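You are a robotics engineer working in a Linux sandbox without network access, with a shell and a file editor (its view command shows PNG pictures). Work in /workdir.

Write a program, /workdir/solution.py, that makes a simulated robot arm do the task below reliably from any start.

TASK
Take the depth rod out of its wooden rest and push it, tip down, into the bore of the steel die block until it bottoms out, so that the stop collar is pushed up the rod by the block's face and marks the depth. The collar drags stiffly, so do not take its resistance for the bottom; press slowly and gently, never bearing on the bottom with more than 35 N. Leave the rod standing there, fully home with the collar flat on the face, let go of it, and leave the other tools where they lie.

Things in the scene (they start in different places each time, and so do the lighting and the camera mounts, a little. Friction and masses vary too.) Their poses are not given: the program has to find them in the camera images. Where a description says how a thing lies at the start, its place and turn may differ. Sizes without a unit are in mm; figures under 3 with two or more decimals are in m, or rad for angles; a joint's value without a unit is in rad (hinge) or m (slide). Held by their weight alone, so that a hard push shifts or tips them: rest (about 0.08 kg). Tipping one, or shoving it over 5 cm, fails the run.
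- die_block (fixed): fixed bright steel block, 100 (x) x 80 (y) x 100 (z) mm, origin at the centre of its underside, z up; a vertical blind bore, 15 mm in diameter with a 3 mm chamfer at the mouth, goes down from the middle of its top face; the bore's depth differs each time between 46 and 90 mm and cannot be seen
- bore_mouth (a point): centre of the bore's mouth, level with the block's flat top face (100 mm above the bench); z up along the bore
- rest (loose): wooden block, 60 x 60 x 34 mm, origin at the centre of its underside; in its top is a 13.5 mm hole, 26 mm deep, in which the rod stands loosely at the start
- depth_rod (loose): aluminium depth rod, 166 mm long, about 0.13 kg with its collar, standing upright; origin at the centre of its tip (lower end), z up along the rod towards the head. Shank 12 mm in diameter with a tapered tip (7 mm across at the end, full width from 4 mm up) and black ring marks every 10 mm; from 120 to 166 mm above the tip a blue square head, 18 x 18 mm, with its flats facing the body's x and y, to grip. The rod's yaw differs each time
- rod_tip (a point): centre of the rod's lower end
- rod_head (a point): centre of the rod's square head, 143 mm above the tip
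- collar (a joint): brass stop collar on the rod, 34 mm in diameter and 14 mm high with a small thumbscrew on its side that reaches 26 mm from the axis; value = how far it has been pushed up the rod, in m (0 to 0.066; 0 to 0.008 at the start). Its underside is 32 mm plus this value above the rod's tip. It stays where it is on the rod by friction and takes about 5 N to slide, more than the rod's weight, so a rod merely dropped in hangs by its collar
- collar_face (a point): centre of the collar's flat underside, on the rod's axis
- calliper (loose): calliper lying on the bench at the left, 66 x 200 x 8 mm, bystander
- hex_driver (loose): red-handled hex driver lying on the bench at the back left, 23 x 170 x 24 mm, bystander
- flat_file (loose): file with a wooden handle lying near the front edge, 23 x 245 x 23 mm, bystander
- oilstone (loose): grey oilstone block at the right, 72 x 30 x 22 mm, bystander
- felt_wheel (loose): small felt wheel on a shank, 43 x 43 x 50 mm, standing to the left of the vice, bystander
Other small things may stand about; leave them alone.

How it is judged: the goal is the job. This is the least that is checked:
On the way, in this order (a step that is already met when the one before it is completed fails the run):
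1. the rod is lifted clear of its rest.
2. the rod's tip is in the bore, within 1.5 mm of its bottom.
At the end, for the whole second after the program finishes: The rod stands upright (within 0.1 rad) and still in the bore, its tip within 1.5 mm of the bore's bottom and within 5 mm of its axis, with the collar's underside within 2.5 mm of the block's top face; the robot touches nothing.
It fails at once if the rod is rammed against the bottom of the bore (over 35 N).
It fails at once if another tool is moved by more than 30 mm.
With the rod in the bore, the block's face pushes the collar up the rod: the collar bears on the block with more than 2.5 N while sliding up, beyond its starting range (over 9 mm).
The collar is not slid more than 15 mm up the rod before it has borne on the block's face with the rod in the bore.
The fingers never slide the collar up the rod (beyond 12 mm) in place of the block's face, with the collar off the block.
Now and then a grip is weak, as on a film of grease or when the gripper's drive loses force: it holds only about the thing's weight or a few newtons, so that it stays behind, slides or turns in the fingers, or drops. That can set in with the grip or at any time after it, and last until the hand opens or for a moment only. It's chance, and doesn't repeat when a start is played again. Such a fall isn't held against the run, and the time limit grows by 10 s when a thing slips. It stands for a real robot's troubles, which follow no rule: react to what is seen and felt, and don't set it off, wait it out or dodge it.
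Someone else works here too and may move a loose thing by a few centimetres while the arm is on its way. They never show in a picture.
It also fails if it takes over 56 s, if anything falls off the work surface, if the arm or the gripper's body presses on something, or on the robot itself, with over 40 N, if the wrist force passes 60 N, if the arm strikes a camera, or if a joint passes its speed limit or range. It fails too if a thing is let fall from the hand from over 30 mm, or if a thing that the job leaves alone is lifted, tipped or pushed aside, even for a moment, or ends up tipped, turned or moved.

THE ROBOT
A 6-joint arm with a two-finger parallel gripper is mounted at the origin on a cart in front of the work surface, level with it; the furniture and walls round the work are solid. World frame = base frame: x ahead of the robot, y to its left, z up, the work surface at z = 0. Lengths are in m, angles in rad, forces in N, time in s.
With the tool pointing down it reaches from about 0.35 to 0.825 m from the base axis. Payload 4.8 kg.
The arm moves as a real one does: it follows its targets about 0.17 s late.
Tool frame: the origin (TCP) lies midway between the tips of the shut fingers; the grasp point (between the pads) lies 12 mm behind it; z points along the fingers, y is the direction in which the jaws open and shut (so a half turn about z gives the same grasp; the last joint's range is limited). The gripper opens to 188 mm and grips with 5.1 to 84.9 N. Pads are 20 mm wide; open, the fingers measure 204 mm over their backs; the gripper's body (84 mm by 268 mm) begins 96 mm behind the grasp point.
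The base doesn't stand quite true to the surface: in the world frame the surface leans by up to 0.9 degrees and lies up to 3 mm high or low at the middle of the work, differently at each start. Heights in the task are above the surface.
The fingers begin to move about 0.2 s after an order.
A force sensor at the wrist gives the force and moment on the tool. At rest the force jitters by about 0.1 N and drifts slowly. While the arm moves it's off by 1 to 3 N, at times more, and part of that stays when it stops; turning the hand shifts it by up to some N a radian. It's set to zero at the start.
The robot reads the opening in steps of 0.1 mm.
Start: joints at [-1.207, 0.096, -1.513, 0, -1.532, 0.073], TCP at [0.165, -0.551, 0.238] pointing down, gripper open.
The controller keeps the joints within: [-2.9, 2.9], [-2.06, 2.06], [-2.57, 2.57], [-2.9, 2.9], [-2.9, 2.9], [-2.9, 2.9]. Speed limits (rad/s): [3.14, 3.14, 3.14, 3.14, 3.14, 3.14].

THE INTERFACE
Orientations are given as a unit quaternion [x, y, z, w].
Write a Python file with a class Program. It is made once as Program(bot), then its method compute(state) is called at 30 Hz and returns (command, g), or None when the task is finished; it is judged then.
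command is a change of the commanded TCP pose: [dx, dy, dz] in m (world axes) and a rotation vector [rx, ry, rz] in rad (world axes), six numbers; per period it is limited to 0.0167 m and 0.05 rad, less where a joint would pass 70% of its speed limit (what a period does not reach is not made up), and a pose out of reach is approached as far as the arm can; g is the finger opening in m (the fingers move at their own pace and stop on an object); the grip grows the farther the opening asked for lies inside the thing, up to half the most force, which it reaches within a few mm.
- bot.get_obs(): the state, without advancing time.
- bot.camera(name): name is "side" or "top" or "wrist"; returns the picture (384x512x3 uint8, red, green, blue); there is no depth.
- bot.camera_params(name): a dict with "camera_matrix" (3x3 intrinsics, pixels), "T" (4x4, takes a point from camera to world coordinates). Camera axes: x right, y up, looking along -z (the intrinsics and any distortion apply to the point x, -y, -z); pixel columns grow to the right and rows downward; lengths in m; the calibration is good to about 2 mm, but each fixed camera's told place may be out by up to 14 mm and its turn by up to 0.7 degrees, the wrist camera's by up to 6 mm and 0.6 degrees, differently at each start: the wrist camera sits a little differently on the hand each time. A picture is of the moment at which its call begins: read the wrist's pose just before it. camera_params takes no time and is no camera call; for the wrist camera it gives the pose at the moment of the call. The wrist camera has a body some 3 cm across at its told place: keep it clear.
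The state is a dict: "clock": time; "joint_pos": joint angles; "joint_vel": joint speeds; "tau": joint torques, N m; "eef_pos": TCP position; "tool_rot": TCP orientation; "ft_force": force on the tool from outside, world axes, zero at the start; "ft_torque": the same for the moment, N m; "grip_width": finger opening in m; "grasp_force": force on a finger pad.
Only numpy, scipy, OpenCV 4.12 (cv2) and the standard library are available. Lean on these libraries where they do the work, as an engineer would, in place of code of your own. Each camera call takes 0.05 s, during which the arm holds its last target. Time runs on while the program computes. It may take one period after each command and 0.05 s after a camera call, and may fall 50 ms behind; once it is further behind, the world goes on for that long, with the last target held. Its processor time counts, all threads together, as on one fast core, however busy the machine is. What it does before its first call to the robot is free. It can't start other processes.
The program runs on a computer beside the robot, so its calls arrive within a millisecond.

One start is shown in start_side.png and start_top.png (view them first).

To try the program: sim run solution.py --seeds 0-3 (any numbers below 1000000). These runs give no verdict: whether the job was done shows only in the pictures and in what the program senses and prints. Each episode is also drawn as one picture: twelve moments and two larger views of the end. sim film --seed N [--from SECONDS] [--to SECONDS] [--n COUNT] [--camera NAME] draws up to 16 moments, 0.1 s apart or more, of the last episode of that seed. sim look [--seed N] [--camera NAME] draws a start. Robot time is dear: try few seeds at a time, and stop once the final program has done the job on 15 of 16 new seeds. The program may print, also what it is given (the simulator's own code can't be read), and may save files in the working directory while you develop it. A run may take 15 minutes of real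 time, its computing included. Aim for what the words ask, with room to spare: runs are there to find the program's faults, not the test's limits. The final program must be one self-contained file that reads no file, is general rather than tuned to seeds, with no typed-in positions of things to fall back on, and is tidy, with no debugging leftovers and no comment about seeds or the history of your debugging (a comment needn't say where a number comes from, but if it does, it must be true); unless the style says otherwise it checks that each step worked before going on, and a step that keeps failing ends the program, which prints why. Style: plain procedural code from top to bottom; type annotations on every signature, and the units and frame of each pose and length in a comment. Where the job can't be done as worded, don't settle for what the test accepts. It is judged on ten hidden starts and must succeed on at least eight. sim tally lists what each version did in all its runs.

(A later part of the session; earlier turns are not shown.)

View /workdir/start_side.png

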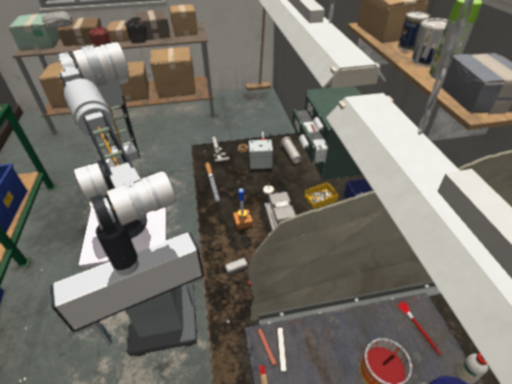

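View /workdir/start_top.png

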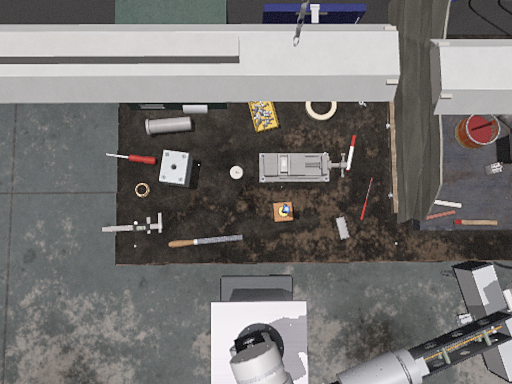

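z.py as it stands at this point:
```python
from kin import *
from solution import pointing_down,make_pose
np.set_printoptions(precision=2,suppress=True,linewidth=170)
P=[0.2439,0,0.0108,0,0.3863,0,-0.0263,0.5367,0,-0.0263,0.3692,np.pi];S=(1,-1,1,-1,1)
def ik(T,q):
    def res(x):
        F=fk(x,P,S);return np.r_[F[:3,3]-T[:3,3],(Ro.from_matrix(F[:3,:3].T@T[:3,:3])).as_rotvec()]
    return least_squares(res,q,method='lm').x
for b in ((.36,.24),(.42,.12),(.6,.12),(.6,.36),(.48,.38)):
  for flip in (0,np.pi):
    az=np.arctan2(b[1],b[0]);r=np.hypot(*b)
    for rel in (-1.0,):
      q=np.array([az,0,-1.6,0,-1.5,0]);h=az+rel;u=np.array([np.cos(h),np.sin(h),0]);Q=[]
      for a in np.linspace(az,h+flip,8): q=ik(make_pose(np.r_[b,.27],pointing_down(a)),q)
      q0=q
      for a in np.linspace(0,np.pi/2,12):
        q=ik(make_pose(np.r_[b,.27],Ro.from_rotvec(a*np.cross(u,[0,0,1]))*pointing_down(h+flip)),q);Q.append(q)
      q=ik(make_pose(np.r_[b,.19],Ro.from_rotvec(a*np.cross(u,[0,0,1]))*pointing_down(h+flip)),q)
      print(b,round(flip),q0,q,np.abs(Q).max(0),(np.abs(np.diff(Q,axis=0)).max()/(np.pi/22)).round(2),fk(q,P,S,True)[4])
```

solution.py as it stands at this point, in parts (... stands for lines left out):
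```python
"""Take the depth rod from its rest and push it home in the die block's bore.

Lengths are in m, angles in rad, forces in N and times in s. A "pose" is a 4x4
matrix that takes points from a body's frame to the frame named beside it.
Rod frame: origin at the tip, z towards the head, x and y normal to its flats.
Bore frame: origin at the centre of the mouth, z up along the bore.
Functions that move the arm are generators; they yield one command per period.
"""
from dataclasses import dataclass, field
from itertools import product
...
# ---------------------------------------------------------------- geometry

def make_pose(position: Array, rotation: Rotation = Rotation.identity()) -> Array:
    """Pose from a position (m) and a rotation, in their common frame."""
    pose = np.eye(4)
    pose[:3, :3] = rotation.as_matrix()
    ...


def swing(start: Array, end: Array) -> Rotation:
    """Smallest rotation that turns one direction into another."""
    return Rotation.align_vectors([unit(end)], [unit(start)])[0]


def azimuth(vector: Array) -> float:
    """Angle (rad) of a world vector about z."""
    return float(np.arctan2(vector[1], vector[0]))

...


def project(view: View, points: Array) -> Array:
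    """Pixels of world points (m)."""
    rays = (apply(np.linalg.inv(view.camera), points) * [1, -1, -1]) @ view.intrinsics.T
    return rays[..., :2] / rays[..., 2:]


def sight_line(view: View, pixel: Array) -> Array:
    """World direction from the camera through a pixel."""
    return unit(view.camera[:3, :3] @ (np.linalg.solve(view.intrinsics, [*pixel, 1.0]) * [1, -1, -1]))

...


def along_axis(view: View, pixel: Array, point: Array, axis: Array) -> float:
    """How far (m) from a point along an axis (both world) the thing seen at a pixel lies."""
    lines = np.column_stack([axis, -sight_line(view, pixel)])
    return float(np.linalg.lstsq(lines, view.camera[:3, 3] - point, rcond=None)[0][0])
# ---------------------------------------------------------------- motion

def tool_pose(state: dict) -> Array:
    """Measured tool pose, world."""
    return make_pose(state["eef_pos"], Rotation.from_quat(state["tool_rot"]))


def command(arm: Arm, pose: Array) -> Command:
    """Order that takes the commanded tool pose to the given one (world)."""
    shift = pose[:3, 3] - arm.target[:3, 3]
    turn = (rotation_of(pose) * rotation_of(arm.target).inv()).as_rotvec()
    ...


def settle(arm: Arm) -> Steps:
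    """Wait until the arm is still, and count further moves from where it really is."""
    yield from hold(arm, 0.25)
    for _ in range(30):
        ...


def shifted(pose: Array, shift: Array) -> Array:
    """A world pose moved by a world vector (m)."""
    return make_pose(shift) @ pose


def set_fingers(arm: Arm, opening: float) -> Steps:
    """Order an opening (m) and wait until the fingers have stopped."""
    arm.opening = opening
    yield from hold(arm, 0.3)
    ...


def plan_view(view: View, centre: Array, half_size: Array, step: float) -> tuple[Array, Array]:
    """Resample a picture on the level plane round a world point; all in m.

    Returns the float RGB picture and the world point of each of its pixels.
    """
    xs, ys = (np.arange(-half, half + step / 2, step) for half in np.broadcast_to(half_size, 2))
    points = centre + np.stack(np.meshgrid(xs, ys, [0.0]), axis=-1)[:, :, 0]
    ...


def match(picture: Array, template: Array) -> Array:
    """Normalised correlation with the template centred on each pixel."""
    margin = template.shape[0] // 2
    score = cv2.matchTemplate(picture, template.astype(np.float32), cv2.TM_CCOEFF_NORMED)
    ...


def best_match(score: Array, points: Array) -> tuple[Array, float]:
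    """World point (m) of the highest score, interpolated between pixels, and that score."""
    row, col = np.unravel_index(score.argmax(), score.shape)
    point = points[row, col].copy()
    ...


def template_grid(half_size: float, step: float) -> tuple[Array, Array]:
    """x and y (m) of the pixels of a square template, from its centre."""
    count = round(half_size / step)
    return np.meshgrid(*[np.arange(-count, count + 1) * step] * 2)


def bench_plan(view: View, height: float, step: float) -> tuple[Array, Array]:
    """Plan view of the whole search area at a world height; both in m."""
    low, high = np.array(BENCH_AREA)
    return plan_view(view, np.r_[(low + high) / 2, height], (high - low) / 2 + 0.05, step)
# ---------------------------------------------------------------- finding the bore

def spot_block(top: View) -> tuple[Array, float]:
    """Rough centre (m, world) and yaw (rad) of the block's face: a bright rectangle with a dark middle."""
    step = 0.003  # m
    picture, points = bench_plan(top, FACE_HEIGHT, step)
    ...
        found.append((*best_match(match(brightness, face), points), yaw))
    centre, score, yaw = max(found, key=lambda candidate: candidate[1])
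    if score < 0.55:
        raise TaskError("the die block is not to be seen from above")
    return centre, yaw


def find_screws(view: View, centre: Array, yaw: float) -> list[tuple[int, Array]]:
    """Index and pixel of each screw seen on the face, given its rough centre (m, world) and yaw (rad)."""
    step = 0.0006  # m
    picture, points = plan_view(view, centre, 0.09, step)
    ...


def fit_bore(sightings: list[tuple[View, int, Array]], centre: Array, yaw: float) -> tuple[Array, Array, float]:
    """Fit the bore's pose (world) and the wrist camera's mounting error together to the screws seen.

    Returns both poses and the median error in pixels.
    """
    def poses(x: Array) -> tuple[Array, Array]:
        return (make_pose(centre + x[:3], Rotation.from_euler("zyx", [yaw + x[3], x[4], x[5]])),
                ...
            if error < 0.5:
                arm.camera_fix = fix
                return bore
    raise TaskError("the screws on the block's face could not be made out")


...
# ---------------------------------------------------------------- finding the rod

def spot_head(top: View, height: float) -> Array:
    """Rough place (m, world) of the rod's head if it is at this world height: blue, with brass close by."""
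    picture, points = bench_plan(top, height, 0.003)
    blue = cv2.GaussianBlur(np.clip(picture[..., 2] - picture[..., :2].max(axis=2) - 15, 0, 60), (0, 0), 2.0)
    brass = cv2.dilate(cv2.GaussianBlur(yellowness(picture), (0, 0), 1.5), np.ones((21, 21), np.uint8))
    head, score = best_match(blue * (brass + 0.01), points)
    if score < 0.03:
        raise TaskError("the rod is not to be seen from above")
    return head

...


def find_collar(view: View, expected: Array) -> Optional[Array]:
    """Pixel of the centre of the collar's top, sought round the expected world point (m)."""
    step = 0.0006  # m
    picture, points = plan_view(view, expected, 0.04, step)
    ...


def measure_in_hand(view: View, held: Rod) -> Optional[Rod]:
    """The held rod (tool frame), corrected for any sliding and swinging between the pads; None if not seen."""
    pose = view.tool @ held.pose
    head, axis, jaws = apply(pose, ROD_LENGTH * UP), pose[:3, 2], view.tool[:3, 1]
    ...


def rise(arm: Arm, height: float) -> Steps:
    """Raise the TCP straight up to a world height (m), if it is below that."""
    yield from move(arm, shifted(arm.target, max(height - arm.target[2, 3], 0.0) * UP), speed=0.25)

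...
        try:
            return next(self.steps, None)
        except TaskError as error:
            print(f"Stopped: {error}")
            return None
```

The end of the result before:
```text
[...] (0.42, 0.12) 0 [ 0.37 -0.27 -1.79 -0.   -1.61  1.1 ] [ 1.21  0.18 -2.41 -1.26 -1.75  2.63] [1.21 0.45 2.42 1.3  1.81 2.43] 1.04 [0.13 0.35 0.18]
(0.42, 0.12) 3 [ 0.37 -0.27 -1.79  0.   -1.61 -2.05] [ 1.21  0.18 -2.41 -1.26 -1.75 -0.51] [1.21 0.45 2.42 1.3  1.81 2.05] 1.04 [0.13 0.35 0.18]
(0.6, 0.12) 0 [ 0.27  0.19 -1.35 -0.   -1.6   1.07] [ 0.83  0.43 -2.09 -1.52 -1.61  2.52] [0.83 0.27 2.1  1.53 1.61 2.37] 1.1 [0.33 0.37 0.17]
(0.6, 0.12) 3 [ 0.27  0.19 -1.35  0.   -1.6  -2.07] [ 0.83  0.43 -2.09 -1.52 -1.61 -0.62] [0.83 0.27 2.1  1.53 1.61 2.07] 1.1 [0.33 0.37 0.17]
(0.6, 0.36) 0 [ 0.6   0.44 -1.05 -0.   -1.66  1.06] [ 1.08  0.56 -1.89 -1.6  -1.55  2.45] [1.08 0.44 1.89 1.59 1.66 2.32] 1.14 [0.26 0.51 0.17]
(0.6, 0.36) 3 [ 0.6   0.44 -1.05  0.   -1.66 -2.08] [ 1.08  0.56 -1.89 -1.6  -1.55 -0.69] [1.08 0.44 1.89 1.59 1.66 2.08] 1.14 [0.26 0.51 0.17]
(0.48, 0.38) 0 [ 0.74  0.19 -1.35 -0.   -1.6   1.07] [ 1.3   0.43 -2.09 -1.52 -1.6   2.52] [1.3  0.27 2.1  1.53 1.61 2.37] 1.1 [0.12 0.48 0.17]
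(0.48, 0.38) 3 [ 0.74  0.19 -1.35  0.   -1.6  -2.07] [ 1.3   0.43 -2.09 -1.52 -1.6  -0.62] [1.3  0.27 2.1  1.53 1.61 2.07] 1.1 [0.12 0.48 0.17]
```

```bash
cd /workdir; cat > solution.py <<'E'
"""Take the depth rod from its rest and push it home in the die block's bore.

Lengths are in m, angles in rad, forces in N and times in s. A "pose" is a 4x4
matrix that takes points from a body's frame to the frame named beside it.
Rod frame: origin at the tip, z towards the head, x and y normal to its flats.
Bore frame: origin at the centre of the mouth, z up along the bore.
Functions that move the arm are generators; they yield one command per period.
"""
from dataclasses import dataclass, field, replace
from itertools import product
from typing import Any, Callable, Generator, Optional

import cv2
import numpy as np
from scipy.optimize import least_squares
from scipy.spatial.transform import Rotation

Array = np.ndarray
Command = tuple[Array, float]
Steps = Generator[Command, None, Any]

PERIOD = 1 / 30  # s
UP = np.array([0.0, 0.0, 1.0])
SEARCH_AREA = np.array([[0.26, -0.42], [0.74, 0.52]])  # m, world x and y of two opposite corners
ATTEMPTS = 8

# Die block
FACE_HEIGHT = 0.100  # m above the bench
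FACE_SIZE = (0.100, 0.080)  # m, bore frame x and y
SCREWS = np.array(list(product((-0.037, 0.037), (-0.027, 0.027), (0.0,))))  # m, bore frame
BOTTOM_DEPTHS = (0.041, 0.096)  # m below the mouth: where the bottom can be, allowing for measuring error
ENTRY_DEPTH = 0.027  # m below the mouth: the tip is well in, the collar not yet on the face

# Rod, in m in the rod frame
ROD_LENGTH = 0.166
HEAD_MIDDLE = 0.143
HEAD_HALF_WIDTH = 0.009
HEAD_CORNERS = np.array(list(product((-0.009, 0.009), (-0.009, 0.009), (0.120, 0.165))))
DISC_RADIUS = 0.0064  # the grey disc on top of the head
COLLAR_RADIUS = 0.017
COLLAR_THICKNESS = 0.014
COLLAR_TOP_AT_START = 0.050  # middle of its range
GRIP_HEIGHT = 0.123  # of the finger tips on a standing rod
SIDE_GRIP_HEIGHT = 0.134  # of the finger tips on a lying rod

# Rest
REST_FLOOR = 0.008  # m, bottom of its hole above the bench
REST_HOLE_DEPTH = 0.026  # m

# Hand
PAD_CENTRE = np.array([0.0, 0.0, -0.012])  # m, tool frame
WIDE_OPEN = 0.188  # m
OPEN = 0.070  # m
NARROW = 0.046  # m, for reaching down among other things
TRAVEL_HEIGHT = 0.225  # m, world z of the TCP: over the rod in its rest
SEARCH_HEIGHT = 0.290  # m, world z of the TCP: over the rod wherever it stands
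SEARCH_MAX_X = 0.56  # m, world x of the TCP: keeps the raised wrist clear of the lamp

# Feeding the rod
BLOCKED_FORCE = 6.0  # N; nothing should resist the tip at the mouth
BOTTOM_FORCE = 14.0  # N, well above the collar's drag
SLIP_LIMIT = 0.004  # m along the rod

BLUE = 0.35  # blueness above which a pixel belongs to the head


class TaskError(Exception):
    """The job cannot be completed; the message says why."""


@dataclass
class Arm:
    bot: Any
    state: dict = field(default_factory=dict)
    target: Array = field(default_factory=lambda: np.eye(4))  # commanded tool pose, world
    opening: float = WIDE_OPEN  # m, commanded
    free_force: Array = field(default_factory=lambda: np.zeros(3))  # N, world: reading with nothing touched
    camera_fix: Array = field(default_factory=lambda: np.eye(4))  # true wrist camera pose in the told one's frame


@dataclass
class View:
    image: Array  # RGB
    intrinsics: Array  # 3x3, pixels
    camera: Array  # camera pose, world
    tool: Array  # tool pose, world


@dataclass
class Rod:
    pose: Array  # in the world; in the tool frame when the variable is called "held"
    collar_top: float  # m above the tip


# ---------------------------------------------------------------- geometry

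def make_pose(position: Array, rotation: Rotation = Rotation.identity()) -> Array:
    """Pose from a position (m) and a rotation, in their common frame."""
    pose = np.eye(4)
    pose[:3, :3] = rotation.as_matrix()
    pose[:3, 3] = position
    return pose


def rotation_of(pose: Array) -> Rotation:
    return Rotation.from_matrix(pose[:3, :3])


def apply(pose: Array, points: Array) -> Array:
    """Points (m) of a body's frame, in the frame its pose is given in."""
    return points @ pose[:3, :3].T + pose[:3, 3]


def shifted(pose: Array, shift: Array) -> Array:
    """A world pose moved by a world vector (m)."""
    return make_pose(shift) @ pose


def unit(vector: Array) -> Array:
    return vector / np.linalg.norm(vector)


def swing(start: Array, end: Array) -> Rotation:
    """Smallest rotation that turns one direction into another."""
    return Rotation.align_vectors([unit(end)], [unit(start)])[0]


def azimuth(vector: Array) -> float:
    """Angle (rad) of a world vector about z."""
    return float(np.arctan2(vector[1], vector[0]))


def heading(angle: float) -> Array:
    """Level world direction at an azimuth (rad)."""
    return np.array([np.cos(angle), np.sin(angle), 0.0])


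def pointing_down(yaw: float) -> Rotation:
    """World orientation of the tool with its x, the camera's side, at an azimuth (rad)."""
    return Rotation.from_euler("xz", [np.pi, yaw])


def facing_out(position: Array) -> Array:
    """Tool pose (world) at a position (m), pointing down with the camera away from the base."""
    return make_pose(position, pointing_down(azimuth(position)))


def rod_pose(top: Array, axis: Array, yaw: float = 0.0) -> Array:
    """Rod pose from the top of its head (m), its direction and its turn about that (rad), in their common frame."""
    return make_pose(top - ROD_LENGTH * axis, swing(UP, axis) * Rotation.from_euler("z", yaw))


def top_of(pose: Array) -> Array:
    """Top of the rod's head (m), in the frame the rod's pose is given in."""
    return apply(pose, ROD_LENGTH * UP)


def bench_height(bore: Array, point: Array) -> float:
    """World height (m) of the bench under a world point, taken from the bore's pose (world)."""
    normal = bore[:3, 2]
    return float(bore[2, 3] - FACE_HEIGHT - (point - bore[:3, 3])[:2] @ normal[:2] / normal[2])


def project(view: View, points: Array) -> Array:
    """Pixels of world points (m)."""
    rays = (apply(np.linalg.inv(view.camera), points) * [1, -1, -1]) @ view.intrinsics.T
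    return rays[..., :2] / rays[..., 2:]


def sight_line(view: View, pixel: Array) -> Array:
    """World direction from the camera through a pixel."""
    return unit(view.camera[:3, :3] @ (np.linalg.solve(view.intrinsics, [*pixel, 1.0]) * [1, -1, -1]))


def on_plane(view: View, pixel: Array, point: Array, normal: Array = UP) -> Array:
    """World point (m) seen at a pixel, given a point and the normal of a plane it lies in (world)."""
    eye, line = view.camera[:3, 3], sight_line(view, pixel)
    return eye + line * ((point - eye) @ normal) / (line @ normal)


def along_axis(view: View, pixel: Array, point: Array, axis: Array) -> float:
    """How far (m) from a point along an axis (both world) the thing seen at a pixel lies."""
    lines = np.column_stack([axis, -sight_line(view, pixel)])
    return float(np.linalg.lstsq(lines, view.camera[:3, 3] - point, rcond=None)[0][0])


def triangulate(views: list[View], pixels: list[Array]) -> tuple[Array, float]:
    """World point (m) seen at a pixel in each of two views, and the larger error left, in pixels."""
    eye, line = views[0].camera[:3, 3], sight_line(views[0], pixels[0])
    guess = eye + line * along_axis(views[1], pixels[1], eye, line)
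    fit = least_squares(lambda p: np.ravel([project(v, p) - u for v, u in zip(views, pixels)]), guess, method="lm")
    return fit.x, float(np.abs(fit.fun).max())


# ---------------------------------------------------------------- motion

def tool_pose(state: dict) -> Array:
    """Measured tool pose, world."""
    return make_pose(state["eef_pos"], Rotation.from_quat(state["tool_rot"]))


def difference(start: Array, end: Array) -> Array:
    """Shift (m) and rotation vector (rad) from one pose to another, all world."""
    return np.r_[end[:3, 3] - start[:3, 3], (rotation_of(end) * rotation_of(start).inv()).as_rotvec()]


def command(arm: Arm, pose: Array) -> Command:
    """Order that takes the commanded tool pose to the given one (world)."""
    change = difference(arm.target, pose)
    arm.target = pose
    return change, arm.opening


def hold(arm: Arm, seconds: float) -> Steps:
    for _ in range(round(seconds / PERIOD)):
        yield np.zeros(6), arm.opening


def move(arm: Arm, goal: Array, speed: float = 0.45, keep_going: Callable[[], bool] = lambda: True) -> Steps:
    """Move round the base to a tool pose (world) at a top speed in m/s. Returns False if it was cut short."""
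    # Radius (m), azimuth (rad) and height (m) about the base axis
    start, end = (np.array([np.hypot(*p[:2]), azimuth(p), p[2]]) for p in (arm.target[:3, 3], goal[:3, 3]))
    start_rotation, turn = rotation_of(arm.target), difference(arm.target, goal)[3:]
    distance = np.linalg.norm((end - start) * [1, (start[0] + end[0]) / 2, 1])
    seconds = max(np.pi / 2 * distance / speed, np.pi / 2 * np.linalg.norm(turn) / 1.4, 0.2)
    for phase in np.linspace(0, np.pi, int(seconds / PERIOD) + 2)[1:]:
        if not keep_going():
            return False
        share = (1 - np.cos(phase)) / 2
        radius, angle, height = start + share * (end - start)
        rotation = Rotation.from_rotvec(share * turn) * start_rotation
        yield command(arm, make_pose(radius * heading(angle) + height * UP, rotation))
    return True


def settle(arm: Arm) -> Steps:
    """Wait until the arm is still, and count further moves from where it really is."""
    yield from hold(arm, 0.25)
    for _ in range(20):
        if np.abs(arm.state["joint_vel"]).max() < 0.015:
            break
        yield from hold(arm, PERIOD)
    arm.target = tool_pose(arm.state)


def go_to(arm: Arm, goal: Array, speed: float = 0.45) -> Steps:
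    """Move to a tool pose (world) at a top speed in m/s and stop there."""
    yield from move(arm, goal, speed)
    yield from settle(arm)


def trim(arm: Arm) -> Steps:
    """Work off the error that joint friction leaves at the end of a move."""
    yield from hold(arm, 0.25)
    for _ in range(24):
        error = difference(tool_pose(arm.state), arm.target)
        if np.linalg.norm(error[:3]) < 0.0007 and np.linalg.norm(error[3:]) < 0.004:
            break
        yield 2.5 * PERIOD * error, arm.opening


def rise(arm: Arm, height: float) -> Steps:
    """Raise the TCP straight up to a world height (m), if it is below that."""
    if arm.target[2, 3] < height:
        yield from move(arm, shifted(arm.target, (height - arm.target[2, 3]) * UP), speed=0.3)
        yield from hold(arm, 0.1)


def contact_force(arm: Arm) -> Array:
    """Force (N, world) on the tool from what it touches."""
    return arm.state["ft_force"] - arm.free_force


def tare(arm: Arm) -> None:
    arm.free_force = np.array(arm.state["ft_force"])


def reach_down(arm: Arm, goal: Array, speed: float) -> Steps:
    """Move to a tool pose (world) at a top speed in m/s. Backs off and returns False on touching something."""
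    tare(arm)
    if (yield from move(arm, goal, speed, lambda: np.linalg.norm(contact_force(arm)) < 6.0)):
        yield from trim(arm)
        return True
    yield from move(arm, shifted(tool_pose(arm.state), 0.002 * UP))
    return False


def set_fingers(arm: Arm, opening: float) -> Steps:
    """Order an opening (m) and wait until the fingers have stopped."""
    arm.opening = opening
    yield from hold(arm, 0.3)
    for _ in range(20):
        width = arm.state["grip_width"]
        yield from hold(arm, 2 * PERIOD)
        if abs(arm.state["grip_width"] - width) < 0.0005:
            break


def holds_head(arm: Arm) -> bool:
    """Whether the closed fingers stand as far apart as the head is wide."""
    return 0.015 < arm.state["grip_width"] < 0.027


def park(arm: Arm) -> Steps:
    """Move to the right of the work, on a short radius that clears the partition and the top camera's view."""
    yield from move(arm, facing_out(0.38 * heading(-0.75) + SEARCH_HEIGHT * UP))


# ---------------------------------------------------------------- pictures

def look(arm: Arm, name: str = "wrist") -> View:
    tool, params = tool_pose(arm.bot.get_obs()), arm.bot.camera_params(name)
    camera = np.array(params["T"]) @ (arm.camera_fix if name == "wrist" else np.eye(4))
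    return View(arm.bot.camera(name), np.array(params["camera_matrix"]), camera, tool)


def plan_view(view: View, centre: Array, half_size: float | Array, step: float) -> tuple[Array, Array]:
    """Resample a picture on the level plane round a world point; all in m.

    Returns the RGB picture and the world point of each of its pixels.
    """
    xs, ys = (np.arange(-half, half + step / 2, step) for half in np.broadcast_to(half_size, 2))
    points = centre + np.stack(np.meshgrid(xs, ys, [0.0]), axis=-1)[:, :, 0]
    picture = cv2.remap(view.image, project(view, points).astype(np.float32), None, cv2.INTER_LINEAR)
    return picture.astype(np.float32), points


def bench_plan(view: View, height: float, step: float) -> tuple[Array, Array]:
    """Plan view of the whole search area at a world height; both in m."""
    low, high = SEARCH_AREA
    return plan_view(view, np.r_[(low + high) / 2, height], (high - low) / 2 + 0.02, step)


def template_grid(half_size: float, step: float) -> tuple[Array, Array]:
    """x and y (m) of the pixels of a square template, from its centre."""
    count = round(half_size / step)
    return np.meshgrid(*[np.arange(-count, count + 1) * step] * 2)


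def match(picture: Array, template: Array) -> Array:
    """Normalised correlation with the template centred on each pixel."""
    score = cv2.matchTemplate(picture, template.astype(np.float32), cv2.TM_CCOEFF_NORMED)
    return np.pad(score, template.shape[0] // 2, constant_values=-1.0)


def rim_contrast(picture: Array, radius: float, width: float, step: float) -> Array:
    """At each pixel, the mean just inside a circle round it less the mean just outside; sizes in m."""
    beyond = np.hypot(*template_grid(radius + 3 * width, step)) - radius
    weight = np.abs(beyond) * np.exp(-0.5 * (beyond / width) ** 2)
    inner, outer = weight * (beyond < 0), weight * (beyond > 0)
    return cv2.filter2D(picture, -1, inner / inner.sum() - outer / outer.sum())


def best_match(score: Array, points: Array) -> tuple[Array, float]:
    """World point (m) of the highest score, interpolated between pixels, and that score."""
    row, col = np.unravel_index(score.argmax(), score.shape)
    point = points[row, col].copy()
    for line, index, step in ((score[row], col, points[0, 1] - points[0, 0]),
                              (score[:, col], row, points[1, 0] - points[0, 0])):
        if 0 < index < len(line) - 1:
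            before, peak, after = line[index - 1:index + 2]
            point += step * 0.5 * (after - before) / max(2 * peak - before - after, 1e-6)
    return point, float(score[row, col])


def blueness(image: Array) -> Array:
    """About 0.55 on the head, 0.25 on the finger pads and 0 on metal, wood and the bench."""
    red, green, blue = cv2.split(image.astype(np.float32))
    return np.clip((blue - (red + green) / 2) / (blue + 30), 0, 1)


def yellowness(image: Array) -> Array:
    """About 0.15 on brass and 0 on steel, wood and the bench."""
    red, green, blue = cv2.split(image.astype(np.float32))
    return np.clip(np.minimum(2 * green - red - blue, red - blue) / (red + green + blue + 30), 0, 0.15)


def blobs(mask: Array) -> list[Array]:
    """Centre pixels of the few largest patches of a mask, largest first."""
    mask = cv2.morphologyEx(mask.astype(np.uint8), cv2.MORPH_CLOSE, np.ones((7, 7), np.uint8))
    contours = cv2.findContours(mask, cv2.RETR_EXTERNAL, cv2.CHAIN_APPROX_SIMPLE)[0]
    moments = [cv2.moments(cv2.convexHull(c)) for c in sorted(contours, key=cv2.contourArea, reverse=True)[:6]]
    return [np.array([m["m10"], m["m01"]]) / m["m00"] for m in moments if m["m00"] > 40]


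# ---------------------------------------------------------------- finding the bore

def spot_block(overhead: View) -> tuple[Array, float]:
    """Rough centre (m, world) and yaw (rad) of the block's face: a bright rectangle with a dark middle."""
    step = 0.003  # m
    picture, points = bench_plan(overhead, FACE_HEIGHT, step)
    brightness = picture.min(axis=2)
    x, y = template_grid(0.069, step)
    found = []
    for yaw in np.linspace(0, np.pi, 24, endpoint=False):
        along, across = x * np.cos(yaw) + y * np.sin(yaw), y * np.cos(yaw) - x * np.sin(yaw)
        face = (abs(along) < FACE_SIZE[0] / 2) & (abs(across) < FACE_SIZE[1] / 2) & (np.hypot(x, y) > 0.008)
        found.append((*best_match(match(brightness, face), points), yaw))
    centre, score, yaw = max(found, key=lambda candidate: candidate[1])
    if score < 0.55:
        raise TaskError("the die block is not to be seen from above")
    return centre, yaw


def find_screws(view: View, centre: Array, yaw: float) -> list[tuple[int, Array]]:
    """Index and pixel of each screw seen on the face, given its rough centre (m, world) and yaw (rad)."""
    step = 0.0006  # m
    picture, points = plan_view(view, centre, 0.09, step)
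    radius = np.hypot(*template_grid(0.0075, step))
    screw = 1.0 - (radius < 0.0024) - 0.7 * ((radius > 0.005) & (radius < 0.0063))
    score = match(picture.mean(axis=2), cv2.GaussianBlur(screw, (0, 0), 1.0))
    spots = []
    for _ in range(8):
        spot, quality = best_match(score, points)
        if quality < 0.58:
            break
        spots.append(spot)
        score[np.linalg.norm(points - spot, axis=2) < 0.008] = -1.0
    # Lay the pattern on each spot in turn and keep the placing that explains the most of them.
    best = []
    for spot, anchor, turn in product(spots, SCREWS, np.linspace(-0.2, 0.2, 11)):
        pattern = Rotation.from_euler("z", yaw + turn).apply(SCREWS - anchor) + spot
        if np.linalg.norm(pattern.mean(axis=0) - centre) < 0.04:
            pairs = np.argwhere(np.linalg.norm(pattern[:, None] - np.array(spots), axis=2) < 0.004)
            best = max(best, list(pairs), key=len)
    return [(index, project(view, spots[spot])) for index, spot in best] if len(best) >= 3 else []


def fit_bore(sightings: list[tuple[View, int, Array]], centre: Array, yaw: float) -> tuple[Array, Array, float]:
    """Fit the bore's pose (world) and the wrist camera's mounting error together to the screws seen.

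    Starts from the face's rough centre (m, world) and yaw (rad). Returns both poses and the median error in pixels.
    """
    def poses(x: Array) -> tuple[Array, Array]:
        return (make_pose(centre + x[:3], Rotation.from_euler("zyx", [yaw + x[3], x[4], x[5]])),
                make_pose(x[6:9], Rotation.from_rotvec(x[9:])))

    def pixel_errors(x: Array) -> Array:
        bore, fix = poses(x)
        screws = apply(bore, SCREWS)
        return np.ravel([project(replace(view, camera=view.camera @ fix), screws[index]) - pixel
                         for view, index, pixel in sightings])

    spread = np.r_[0.1, 0.1, 0.004, 1.0, 0.01, 0.01, [0.005] * 3, [0.01] * 3]  # m and rad, as ordered in poses()
    fit = least_squares(lambda x: np.r_[pixel_errors(x) / 0.15, x / spread], np.zeros(12), x_scale=0.01, loss="soft_l1")
    return *poses(fit.x), float(np.median(np.abs(pixel_errors(fit.x))))


def survey_bore(arm: Arm, centre: Array, yaw: float) -> Steps:
    """Look at the face (rough centre in m and yaw in rad, world) from several sides.

    Calibrates the wrist camera and returns the bore's pose (world).
    """
    outward = heading(azimuth(centre))
    # Turn and lean (rad) of the hand and its offset (m, tool y); all keep the wrist back from the lamp.
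    stations = ((-1.1, 0.0, 0.06), (0.0, 0.3, 0.0), (1.1, 0.0, -0.06),
                (0.6, 0.2, -0.03), (-0.6, 0.2, 0.03), (-1.5, 0.1, 0.02))
    sightings, good_views = [], 0
    for turn, lean, offset in stations:
        rotation = Rotation.from_rotvec(lean * np.cross(outward, UP)) * pointing_down(azimuth(centre) + turn)
        yield from go_to(arm, make_pose(centre + rotation.apply([0.0, offset, -0.12]), rotation))
        view = look(arm)
        screws = find_screws(view, centre, yaw)
        sightings += [(view, index, pixel) for index, pixel in screws]
        good_views += bool(screws)
        if good_views >= 3:
            bore, fix, error = fit_bore(sightings, centre, yaw)
            if error < 0.4:
                arm.camera_fix = fix
                return bore
    raise TaskError("the screws on the block's face could not be made out")


# ---------------------------------------------------------------- finding the rod

def spot_head(overhead: View, height: float) -> Array:
    """Rough place (m, world) of the rod's head if it is at this world height: blue, with brass close by."""
    picture, points = bench_plan(overhead, height, 0.003)
    blue = cv2.GaussianBlur(np.clip(blueness(picture) - 0.2, 0, 0.3), (0, 0), 2.0)
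    brass = cv2.dilate(cv2.GaussianBlur(yellowness(picture), (0, 0), 1.5), np.ones((21, 21), np.uint8))
    head, score = best_match(blue * (1 + 20 * brass), points)
    if score < 0.02:
        raise TaskError("the rod is not to be seen from above")
    return head


def find_disc(view: View, expected: Array, reach: float) -> Optional[Array]:
    """Pixel of the grey disc on top of the head, sought within reach (m) of the expected world point."""
    step = 0.0006  # m
    picture, points = plan_view(view, expected, reach + 0.01, step)
    grey = -blueness(picture)
    found = [best_match(rim_contrast(grey, scale * DISC_RADIUS, 0.001, step), points) for scale in (0.86, 1.0, 1.12)]
    centre, contrast = max(found, key=lambda candidate: candidate[1])
    return project(view, centre) if contrast > 0.16 else None


def find_collar(view: View, expected: Array) -> Optional[Array]:
    """Pixel of the centre of the collar's top, sought round the expected world point (m)."""
    step = 0.0006  # m
    picture, points = plan_view(view, expected, 0.045, step)
    centre, contrast = best_match(rim_contrast(yellowness(picture), COLLAR_RADIUS, 0.0014, step), points)
    return project(view, centre) if contrast > 0.025 else None


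def fit_yaw(views: list[View], top: Array, axis: Array) -> float:
    """Turn (rad) of the square head whose outline best covers the blue; top (m) and axis in the world."""
    step = 0.0004  # m
    plans = [plan_view(view, top, 0.04, step) for view in views]
    gains = [np.clip(blueness(picture), 0, 0.45) - 0.25 for picture, _ in plans]

    def cover(yaw: float) -> float:
        corners, total = apply(rod_pose(top, axis, yaw), HEAD_CORNERS), 0.0
        for view, (_, points), gain in zip(views, plans, gains):
            eye = view.camera[:3, 3]
            flat = eye + (corners - eye) * (top[2] - eye[2]) / (corners[:, 2:] - eye[2])
            outline = cv2.convexHull(np.rint((flat - points[0, 0])[:, :2] / step * 16).astype(np.int32))
            total += gain[cv2.fillConvexPoly(np.zeros(gain.shape, np.uint8), outline, 1, shift=4) > 0].sum()
        return total

    return float(max(np.linspace(0, np.pi / 2, 45, endpoint=False), key=cover))


def grip_pose(pose: Array) -> Array:
    """Tool pose for gripping a standing rod (pose) by two flats, facing most nearly outward; both world."""
    grips = [pose @ make_pose(GRIP_HEIGHT * UP, pointing_down(k * np.pi / 2)) for k in range(4)]
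    return max(grips, key=lambda grip: grip[:2, 0] @ grip[:2, 3])


def in_bore(point: Array, bore: Array) -> bool:
    """Whether a world point (m) on a standing rod puts it in the bore (pose, world)."""
    return bool(np.linalg.norm(apply(np.linalg.inv(bore), point)[:2]) < 0.02)


def locate_standing_rod(arm: Arm, top: Array, bore: Array) -> Steps:
    """Measure the rod from two sides, given roughly the top of its head (m, world), and stop above it.

    Returns the rod (world), or None if it is not standing still thereabouts.
    """
    normal = bore[:3, 2]
    yield from rise(arm, top[2] + 0.03)
    yield from go_to(arm, facing_out(top + 0.045 * UP) @ make_pose(np.array([-0.045, -0.075, 0.0])))
    views = [look(arm)]
    discs = [find_disc(views[0], top, reach=0.08)]
    if discs[0] is None:
        return None
    rough_top = on_plane(views[0], discs[0], top)
    yield from go_to(arm, shifted(grip_pose(rod_pose(rough_top, normal, fit_yaw(views, rough_top, normal))), 0.07 * UP))
    views.append(look(arm))
    discs.append(find_disc(views[1], rough_top, reach=0.04))
    if discs[1] is None:
        return None
    top, error = triangulate(views, discs)
    if error > 2.0 or abs(top[2] - rough_top[2]) > 0.02:
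        return None
    # Should the collar not show, the rod is taken to stand square, with the collar where it is due.
    span = (top - bore[:3, 3]) @ normal - COLLAR_THICKNESS if in_bore(top, bore) else ROD_LENGTH - COLLAR_TOP_AT_START
    axis, rims = normal, [find_collar(view, top - span * normal) for view in views]
    if all(rim is not None for rim in rims):
        collar, error = triangulate(views, rims)
        if error < 1.5 and unit(top - collar) @ normal > np.cos(0.15):
            axis, span = unit(top - collar), np.linalg.norm(top - collar)
    return Rod(rod_pose(top, axis, fit_yaw(views, top, axis)), ROD_LENGTH - span)


def over_search_area(point: Array) -> bool:
    """Whether a world point (m) is in the part of the bench where the rod can be."""
    return bool(np.all((SEARCH_AREA[0] < point[:2]) & (point[:2] < SEARCH_AREA[1])) and -0.02 < point[2] < 0.28)


def search_from(arm: Arm, place: Array) -> Steps:
    """Look for the rod in any attitude, from high above a world point (m). Returns its rough pose (world), or None."""
    station = facing_out(np.array([np.clip(place[0], 0.36, SEARCH_MAX_X), np.clip(place[1], -0.2, 0.4), SEARCH_HEIGHT]))
    views = []
    for offset in (0.06, -0.06):  # m, tool y
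        yield from go_to(arm, station @ make_pose(np.array([0.0, offset, 0.0])))
        views.append(look(arm))

    def solids(masks: list[Array]) -> list[Array]:
        found = [triangulate(views, list(pixels)) for pixels in product(*map(blobs, masks))]
        return [point for point, error in found if error < 4.0 and over_search_area(point)]

    heads = solids([blueness(view.image) > BLUE for view in views])
    collars = solids([yellowness(view.image) > 0.07 for view in views])
    for head, collar in product(heads, collars):
        if 0.04 < np.linalg.norm(head - collar) < 0.125:
            axis = unit(head - collar)
            return rod_pose(head + (ROD_LENGTH - HEAD_MIDDLE) * axis, axis)
    return None


def search(arm: Arm, place: Array) -> Steps:
    """Rough pose (world) of a rod that has gone missing near a world point (m)."""
    yield from rise(arm, SEARCH_HEIGHT)
    pose = yield from search_from(arm, place)
    if pose is None:
        yield from park(arm)
        yield from settle(arm)
        pose = yield from search_from(arm, spot_head(look(arm, "top"), FACE_HEIGHT))
    if pose is None:
        raise TaskError("the rod could not be found again")
    return pose


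def measure_in_hand(view: View, held: Rod) -> Optional[Rod]:
    """The held rod (tool frame), corrected for any sliding and swinging between the pads; None if not seen."""
    pose = view.tool @ held.pose
    top, axis, jaws = top_of(pose), pose[:3, 2], view.tool[:3, 1]
    disc = find_disc(view, top, reach=0.03)
    if disc is None:
        return None
    pivot = top + axis * ((apply(view.tool, PAD_CENTRE) - top) @ axis)
    for _ in range(3):
        collar = pivot + axis * (along_axis(view, disc, pivot, axis) - ROD_LENGTH + held.collar_top)
        rim = find_collar(view, collar)
        if rim is None:
            break
        axis = pivot - on_plane(view, rim, collar, axis)
        axis = unit(axis - jaws * (axis @ jaws))
    top = pivot + axis * along_axis(view, disc, pivot, axis)
    return Rod(np.linalg.inv(view.tool) @ rod_pose(top, axis), held.collar_top)


def slip_watch(arm: Arm, held: Rod, interval: float) -> Callable[[], float]:
    """A function giving the rod's slide (m) towards the wrist from its held pose; it looks once per interval (s)."""
    slide, due = 0.0, 0.0

    def latest() -> float:
        nonlocal slide, due
        if arm.state["clock"] >= due:
            due, view = arm.state["clock"] + interval, look(arm)
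            pose = view.tool @ held.pose
            disc = find_disc(view, top_of(pose) + slide * pose[:3, 2], reach=0.015)
            if disc is not None:
                slide = along_axis(view, disc, top_of(pose), pose[:3, 2])
        return slide

    return latest


# ---------------------------------------------------------------- picking up and carrying

def close_on(arm: Arm, rod: Rod) -> Steps:
    """Close the fingers on the rod (world). Returns it in the tool frame, or None if they missed the head."""
    yield from set_fingers(arm, 0.0)
    if not holds_head(arm):
        return None
    # The pads bring the rod into the tool's x-z plane and leave its place and lean in that plane as they were.
    pose = np.linalg.inv(tool_pose(arm.state)) @ rod.pose
    return Rod(rod_pose(top_of(pose) * [1, 0, 1], unit(pose[:3, 2] * [1, 0, 1])), rod.collar_top)


def grasp(arm: Arm, rod: Rod) -> Steps:
    """Grip the standing rod (world) from just above it. Returns it in the tool frame, or None."""
    goal, top = grip_pose(rod.pose), top_of(rod.pose)

    def still_there() -> bool:
        view = look(arm)
        disc = find_disc(view, top, reach=0.01)
        return disc is not None and np.linalg.norm(on_plane(view, disc, top) - top) < 0.003

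    yield from move(arm, shifted(goal, 0.055 * rod.pose[:3, 2]), speed=0.1)
    if not (still_there() and (yield from reach_down(arm, goal, speed=0.09)) and still_there()):
        return None
    tare(arm)
    held = yield from close_on(arm, rod)
    return None if held is None else measure_in_hand(look(arm), held)


def lift(arm: Arm, held: Rod, normal: Array) -> Steps:
    """Draw the rod out of the rest along the bench's normal (world). If it stays behind, set it back and return False."""
    start = arm.target
    slide = slip_watch(arm, held, interval=0.15)
    if (yield from move(arm, shifted(start, (REST_HOLE_DEPTH + 0.01) * normal), 0.07, lambda: slide() > -SLIP_LIMIT)):
        return holds_head(arm)
    yield from settle(arm)
    raised = (arm.target[:3, 3] - start[:3, 3]) @ normal + slide()  # m, of the tip
    if holds_head(arm) and raised > REST_HOLE_DEPTH - 0.003:
        return True
    if holds_head(arm) and raised > 0.002:
        yield from reach_down(arm, shifted(arm.target, (0.001 - raised) * normal), speed=0.04)
    return False


def over_bore(held: Rod, bore: Array, height: float, rotation: Rotation) -> Array:
    """Tool pose (world), turned least from a world orientation, that holds the rod in line with the bore.

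    The tip is at the given height (m) over the mouth.
    """
    rotation = swing(rotation.apply(held.pose[:3, 2]), bore[:3, 2]) * rotation
    return make_pose(apply(bore, height * UP) - rotation.apply(held.pose[:3, 3]), rotation)


def carry(arm: Arm, held: Rod, bore: Array) -> Steps:
    """Bring the upright rod over the bore (pose, world). Returns it as now held (tool frame), or None if it is lost."""
    clearance = 0.035  # m between the tip and the face
    rotation = pointing_down(azimuth(bore[:3, 3]))
    climb = over_bore(held, bore, clearance, rotation)[2, 3] - arm.target[2, 3]
    if not (yield from move(arm, shifted(arm.target, climb * UP), 0.22, lambda: holds_head(arm))):
        return None
    held = measure_in_hand(look(arm), held)
    if held is None or not (yield from move(arm, over_bore(held, bore, clearance, rotation), 0.4, lambda: holds_head(arm))):
        return None
    yield from settle(arm)
    return measure_in_hand(look(arm), held) if holds_head(arm) else None


# ---------------------------------------------------------------- feeding the rod down the bore

def tip_depth(arm: Arm, held: Rod, bore: Array) -> float:
    """Depth (m) of the held rod's tip below the mouth of the bore (pose, world)."""
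    return float(-(np.linalg.inv(bore) @ tool_pose(arm.state) @ held.pose)[2, 3])


def feed(arm: Arm, held: Rod, bore: Array, end_depth: float, end_force: float, slide: Callable[[], float]) -> Steps:
    """Feed the rod down the bore (pose, world), giving way to side forces and slowing as the thrust builds up.

    Ends when the tip has "reached" end_depth (m), stands "firm" against end_force (N), or the rod has "slipped".
    Returns that word and the tip's depth (m).
    """
    normal = bore[:3, 2]
    clock = firm_since = arm.state["clock"]
    firm_depth, deadline = tip_depth(arm, held, bore), clock + 20.0
    while arm.state["clock"] < deadline:
        slip = slide()
        depth = tip_depth(arm, held, bore) - slip
        elapsed, clock = np.clip(arm.state["clock"] - clock, PERIOD, 0.1), arm.state["clock"]
        thrust = contact_force(arm) @ normal
        side = contact_force(arm) - thrust * normal
        if slip > SLIP_LIMIT or not holds_head(arm):
            return "slipped", depth
        if depth > end_depth:
            return "reached", depth
        if thrust < end_force or depth + slip > firm_depth + 0.0004:
            firm_since, firm_depth = clock, depth + slip
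        elif clock > firm_since + 0.6:
            return "firm", depth
        top_speed = np.interp(depth, [0.003, 0.007, 0.025, 0.033], [0.010, 0.018, 0.018, 0.007])  # m/s
        velocity = -normal * top_speed * np.clip((end_force + 3.0 - thrust) / 8.0, -1.0, 1.0)
        if np.linalg.norm(side) > 2.0:
            velocity += 0.0006 * (side - 2.0 * unit(side))
        elif depth < ENTRY_DEPTH:
            error = bore[:3, 3] - apply(tool_pose(arm.state), held.pose[:3, 3])
            velocity += np.clip(1.5 * (error - normal * (error @ normal)), -0.002, 0.002)
        yield command(arm, shifted(arm.target, elapsed * velocity))
    raise TaskError("the rod neither goes on down the bore nor stands firm")


def enter_bore(arm: Arm, held: Rod, bore: Array, from_above: bool) -> Steps:
    """Lower the tip from over the mouth into the bore (pose, world). Returns False if the rod is lost.

    from_above tells whether the rod is gripped from above, so that the camera can watch its head.
    """
    rotation = rotation_of(arm.target)
    swing_direction = np.cross(arm.target[:3, 1], bore[:3, 2])  # world; the only way the tip can move between the pads
    for offset in (0.0, 0.007, -0.007, 0.014, -0.014):  # m
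        aim = shifted(bore, offset * swing_direction)
        yield from move(arm, over_bore(held, aim, 0.006, rotation), speed=0.1)
        yield from trim(arm)
        tare(arm)
        slide = slip_watch(arm, held, interval=0.3) if from_above else lambda: 0.0
        outcome, depth = yield from feed(arm, held, aim, ENTRY_DEPTH, BLOCKED_FORCE, slide)
        if not holds_head(arm):
            return False
        if outcome == "reached" or depth > 0.018:
            return True
        yield from go_to(arm, shifted(tool_pose(arm.state), (depth + 0.01) * bore[:3, 2]), speed=0.08)
        if from_above:
            held.pose = (measure_in_hand(look(arm), held) or held).pose
    raise TaskError("the rod's tip will not enter the bore")


def let_go(arm: Arm, opening: float = OPEN) -> Steps:
    """Ease the load off whatever is held and open the fingers (m)."""
    for _ in range(45):
        load = contact_force(arm)[2]
        if load < 4.0 or not holds_head(arm):
            break
        yield command(arm, shifted(arm.target, PERIOD * min(0.001 * (load - 2.0), 0.008) * UP))
    yield from set_fingers(arm, opening)


def stand_up(arm: Arm, pose: Array, bore: Array) -> Steps:
    """Pick up the lying rod by its head and leave it hanging in the bore; poses in the world. Returns whether it did."""
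    head, collar = apply(pose, np.outer([HEAD_MIDDLE, COLLAR_TOP_AT_START - COLLAR_THICKNESS / 2], UP))
    bench = bench_height(bore, head)
    if head[2] < bench + 0.02 and collar[2] < bench + 0.027:  # flat on the bench, which fixes both heights
        head[2], collar[2] = bench + HEAD_HALF_WIDTH + 0.0015, bench_height(bore, collar) + COLLAR_RADIUS
    axis = unit(head - collar)
    rod = Rod(rod_pose(head + (ROD_LENGTH - HEAD_MIDDLE) * axis, axis), COLLAR_TOP_AT_START)
    grip = apply(rod.pose, SIDE_GRIP_HEIGHT * UP) - 0.007 * UP
    head_ahead = axis[:2] @ grip[:2] > 0  # whether the head points away from the base
    goal = make_pose(grip, pointing_down(azimuth(axis if head_ahead else -axis)))
    arm.opening = NARROW
    yield from move(arm, shifted(goal, (TRAVEL_HEIGHT - grip[2]) * UP))
    yield from go_to(arm, shifted(goal, 0.04 * UP), speed=0.3)
    held = (yield from close_on(arm, rod)) if (yield from reach_down(arm, goal, speed=0.06)) else None
    if held is None:
        yield from set_fingers(arm, NARROW)
        return False
    # Tip the hand level, with the wrist out to the left of the block, so that the rod hangs head up.
    pointing = azimuth(bore[:3, 3]) - 1.05  # rad, world azimuth of the level fingers
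    level = Rotation.from_rotvec(np.pi / 2 * np.cross(heading(pointing), UP))
    above = over_bore(held, bore, 0.035, level * pointing_down(pointing if head_ahead else pointing + np.pi))
    halfway = make_pose((above[:3, 3] + grip) * [0.5, 0.5, 0] + above[2, 3] * UP,
                        Rotation.from_rotvec(0.5 * np.cross(heading(pointing), UP))
                        * pointing_down(pointing + (0.5 if head_ahead else 2.0)))
    for waypoint, speed in ((shifted(goal, (TRAVEL_HEIGHT - grip[2]) * UP), 0.3), (halfway, 0.4), (above, 0.4)):
        if not (yield from move(arm, waypoint, speed, lambda: holds_head(arm))):
            break
    yield from settle(arm)
    entered = holds_head(arm) and (yield from enter_bore(arm, held, bore, from_above=False))
    yield from let_go(arm)
    yield from rise(arm, bore[2, 3] + ROD_LENGTH)
    yield from move(arm, halfway)
    return entered


def is_home(rod: Rod, bore: Array, felt_depth: float) -> bool:
    """Whether the rod (world) stands in the bore (pose, world) at the depth (m) felt, its collar on the face."""
    pose = np.linalg.inv(bore) @ rod.pose
    collar_gap = pose[2, 3] + rod.collar_top - COLLAR_THICKNESS
    return pose[2, 2] > np.cos(0.09) and abs(pose[2, 3] + felt_depth) < 0.003 and abs(collar_gap) < 0.003


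# ---------------------------------------------------------------- the job

def run(arm: Arm) -> Steps:
    arm.target = tool_pose(arm.state)
    overhead = look(arm, "top")
    centre, yaw = spot_block(overhead)
    top = spot_head(overhead, REST_FLOOR + ROD_LENGTH)  # m, world: where the top of the head is thought to be
    yield from park(arm)
    bore = yield from survey_bore(arm, centre, yaw)
    top += bore[:3, 3] - centre  # the top camera errs much the same way for both
    top[2] = bench_height(bore, top) + REST_FLOOR + ROD_LENGTH
    hanging_top = apply(bore, (ROD_LENGTH - COLLAR_TOP_AT_START + COLLAR_THICKNESS) * UP)  # m, world
    felt_depth = None  # m below the mouth, once the bottom has been felt
    lost, trouble = False, ""

    for _ in range(ATTEMPTS):
        if trouble:
            print(f"Trying again: {trouble}")
        arm.opening = OPEN

        # Find the rod; if it has fallen over, stand it in the bore first.
        if lost:
            pose = yield from search(arm, top)
            top = top_of(pose)
            if pose[2, 2] < np.cos(0.4):
                if not (yield from stand_up(arm, pose, bore)):
                    trouble = "the fallen rod could not be stood in the bore"
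                    continue
                top = hanging_top
        rod = yield from locate_standing_rod(arm, top, bore)
        lost = rod is None
        if lost:
            trouble = "the rod is not standing where it was expected"
            continue
        top = top_of(rod.pose)
        if felt_depth is not None and in_bore(top, bore) and is_home(rod, bore, felt_depth):
            print(f"Done: the rod is home, {felt_depth * 1000:.0f} mm deep")
            return

        # Grip it, and unless it is in the bore already, take it there.
        held = yield from grasp(arm, rod)
        if held is None:
            yield from let_go(arm)
            trouble = "the head could not be gripped"
            continue
        if in_bore(top, bore):
            yield from move(arm, over_bore(held, bore, -tip_depth(arm, held, bore), rotation_of(arm.target)), speed=0.02)
        else:
            if not (yield from lift(arm, held, bore[:3, 2])):
                yield from let_go(arm)
                trouble = "the rod stayed behind in its rest"
                continue
            held = yield from carry(arm, held, bore)
            if held is None or not (yield from enter_bore(arm, held, bore, from_above=True)):
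                yield from let_go(arm)
                top, lost, trouble = arm.target[:3, 3], True, "the rod fell from the fingers"
                continue

        # Push it home and let go; the next round looks whether it stayed there.
        slide = slip_watch(arm, held, interval=0.25)
        outcome, depth = yield from feed(arm, held, bore, BOTTOM_DEPTHS[1], BOTTOM_FORCE, slide)
        yield from let_go(arm)
        top = apply(bore, (ROD_LENGTH - max(depth, ENTRY_DEPTH + 0.008)) * UP)
        felt_depth = depth if outcome == "firm" and depth > BOTTOM_DEPTHS[0] else None
        trouble = "" if felt_depth else "the rod slipped or stuck before the bottom was felt"

    yield from rise(arm, TRAVEL_HEIGHT)
    raise TaskError(trouble or "the rod could not be confirmed home")


class Program:
    def __init__(self, bot: Any) -> None:
        cv2.setNumThreads(1)
        self.arm = Arm(bot)
        self.steps = run(self.arm)

    def compute(self, state: dict) -> Optional[Command]:
        self.arm.state = state
        try:
            return next(self.steps, None)
        except TaskError as error:
            print(f"Stopped: {error}")
            return None
E
cat > z.py <<'E'
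import pickle,cv2,numpy as np,solution as S,time
from solution import *
np.set_printoptions(precision=4,suppress=True,linewidth=170)
bm=S.best_match;sc=[]
def b2(*a):
    r=bm(*a);sc.append(round(r[1],3));return r
S.best_match=b2
for tag,top,col in (('5202',[0.4718,0.0566,0.1772],[0.4623,0.061,0.0596]),('2740',[0.4731,-0.2041,0.1756],[0.4715,-0.2045,0.0572])):
    L=pickle.load(open(f'd/r_{tag}.pkl','rb'));top=np.array(top)
    print(spot_head(View(*L['views'][0][2:]),.174),sc[-1])
    V=[(v[0],View(*v[2:])) for v in L['views'] if v[1]=='wrist'][3:]
    for t,v in V[:5]:
        sc.clear();t0=time.time();print(t,find_disc(v,top,.08),find_collar(v,np.array(col)),sc,fit_yaw([v],top,unit(top-col)),time.time()-t0)
    for t,v in V[6:-1:4]:
        sc.clear();print(t,find_disc(v,apply(v.tool,np.array([0,0,-.04])),.03),sc)
    for t,v in [(v[0],View(*v[2:])) for v in L['views'] if v[1]=='wrist'][:2]:
        sc.clear();print('neg',find_disc(v,apply(v.tool,np.array([0,0.08,-.02])),.03),sc)
ov=View(*L['views'][0][2:])
for l in open('looks.txt'):
    v=replace(ov,image=cv2.imread(l.strip())[...,::-1].copy());sc.clear()
    h=spot_head(v,.174);s=sc[-1];sc.clear();c=spot_block(v);print(h,s,c[0],max(sc))
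E
python z.py
```

```text
[0.461  0.0577 0.174 ] 0.122
10.0 [382.6232 112.9918] [338.2351 114.3903] [0.411, 0.45, 0.305, 0.104] 1.0821041362364843 0.03114604949951172
11.3167 [240.1734 228.6307] [247.3306 193.3292] [0.363, 0.41, 0.292, 0.071] 1.117010721276371 0.02873826026916504
11.6333 [248.5098 223.9075] [251.5669 184.5694] [0.36, 0.41, 0.287, 0.072] 1.117010721276371 0.028301715850830078
12.85 [242.5135 276.4489] [247.4693 202.647 ] [0.355, 0.438, 0.309, 0.089] 0.9424777960769379 0.030356168746948242
13.7 [237.4258 277.4131] [245.2458 202.0899] [0.353, 0.429, 0.299, 0.088] 1.1519173063162575 0.028175830841064453
13.8667 [237.4925 277.2698] [0.354, 0.433, 0.302]
14.5 [237.4576 277.1517] [0.352, 0.425, 0.284]
17.0667 [238.3269 272.1314] [0.417, 0.414, 0.217]
18.3333 [238.3317 272.1261] [0.416, 0.414, 0.217]
19.6 [238.3371 272.103 ] [0.415, 0.416, 0.22]
20.8667 [238.3557 271.9833] [0.409, 0.4, 0.202]
22.1333 [238.3265 271.8734] [0.406, 0.387, 0.186]
23.4 [238.3335 271.8657] [0.406, 0.387, 0.186]
24.6667 [238.3363 271.8711] [0.406, 0.387, 0.187]
neg None [0.045, 0.044, 0.044]
neg None [0.116, 0.108, 0.102]
[ 0.4592 -0.1779  0.174 ] 0.178
11.3667 [397.0971  90.788 ] [354.0687  90.8529] [0.295, 0.362, 0.268, 0.071] 1.1868238913561442 0.027991294860839844
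11.9167 [396.8755  90.3295] [353.756   90.4823] [0.293, 0.359, 0.264, 0.071] 1.2217304763960306 0.027513504028320312
12.9667 [237.7713 228.8909] [244.4603 183.4735] [0.369, 0.425, 0.314, 0.087] 1.2566370614359172 0.02831244468688965
13.25 [235.3825 230.7732] [242.3607 184.641 ] [0.369, 0.424, 0.31, 0.088] 1.3264502315156905 0.02728104591369629
14.4667 [225.139 274.031] [236.9884 200.2804] [0.436, 0.454, 0.267, 0.096] 1.117010721276371 0.028389930725097656
15.3167 [225.8119 275.671 ] [0.436, 0.433, 0.22]
15.9667 [225.8082 275.4753] [0.432, 0.432, 0.222]
19.8667 [225.7772 275.5271] [0.435, 0.441, 0.236]
21.6 [225.7779 275.5409] [0.435, 0.442, 0.238]
22.8667 [225.7517 275.6126] [0.436, 0.444, 0.238]
24.1333 [225.7623 275.639 ] [0.436, 0.446, 0.239]
25.4 [225.7301 275.6507] [0.437, 0.446, 0.239]
26.6667 [225.7296 275.4534] [0.433, 0.445, 0.244]
neg None [0.039, 0.03, 0.028]
neg None [0.03, 0.028, 0.027]
[0.4094 0.0365 0.174 ] 0.063 [0.5764 0.1473 0.1   ] 0.941
[ 0.4192 -0.1594  0.174 ] 0.245 [0.3798 0.0939 0.1   ] 0.956
[ 0.4113 -0.0948  0.174 ] 0.09 [0.4594 0.2805 0.1   ] 0.907
[0.4589 0.0312 0.174 ] 0.127 [0.5754 0.2675 0.1   ] 0.938
[ 0.3824 -0.0241  0.174 ] 0.092 [0.558  0.2443 0.1   ] 0.934
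[0.411  0.0691 0.174 ] 0.103 [0.5196 0.2153 0.1   ] 0.945
[ 0.4451 -0.16    0.174 ] 0.245 [0.457 0.09  0.1  ] 0.952
[ 0.4622 -0.2374  0.174 ] 0.219 [0.5081 0.1948 0.1   ] 0.952
[ 0.3949 -0.1361  0.174 ] 0.156 [0.3733 0.1531 0.1   ] 0.952
[ 0.4232 -0.1215  0.174 ] 0.186 [0.3654 0.1721 0.1   ] 0.956
[ 0.4303 -0.1075  0.174 ] 0.142 [0.5448 0.1095 0.1   ] 0.939
[0.4018 0.0448 0.174 ] 0.068 [0.5748 0.245  0.1   ] 0.936
[ 0.3686 -0.1768  0.174 ] 0.211 [0.4575 0.1963 0.1   ] 0.959
[ 0.3857 -0.1547  0.174 ] 0.199 [0.5605 0.2311 0.1   ] 0.942
[ 0.4013 -0.1162  0.174 ] 0.119 [0.4677 0.1154 0.1   ] 0.966
[ 0.4209 -0.2244  0.174 ] 0.226 [0.4697 0.1202 0.1   ] 0.953
[ 0.3404 -0.243   0.174 ] 0.2 [0.4192 0.1237 0.1   ] 0.949
[0.4834 0.0929 0.174 ] 0.179 [0.5214 0.2698 0.1   ] 0.939
[0.4288 0.0675 0.174 ] 0.12 [0.576  0.1845 0.1   ] 0.95
[ 0.4237 -0.2012  0.174 ] 0.203 [0.5037 0.2159 0.1   ] 0.952
[ 0.3817 -0.1687  0.174 ] 0.205 [0.5733 0.1103 0.1   ] 0.944
[ 0.4368 -0.1372  0.174 ] 0.199 [0.5782 0.0852 0.1   ] 0.958
[ 0.4003 -0.0314  0.174 ] 0.121 [0.4901 0.316  0.1   ] 0.943
[ 0.4014 -0.0717  0.174 ] 0.11 [0.4911 0.1081 0.1   ] 0.954
```

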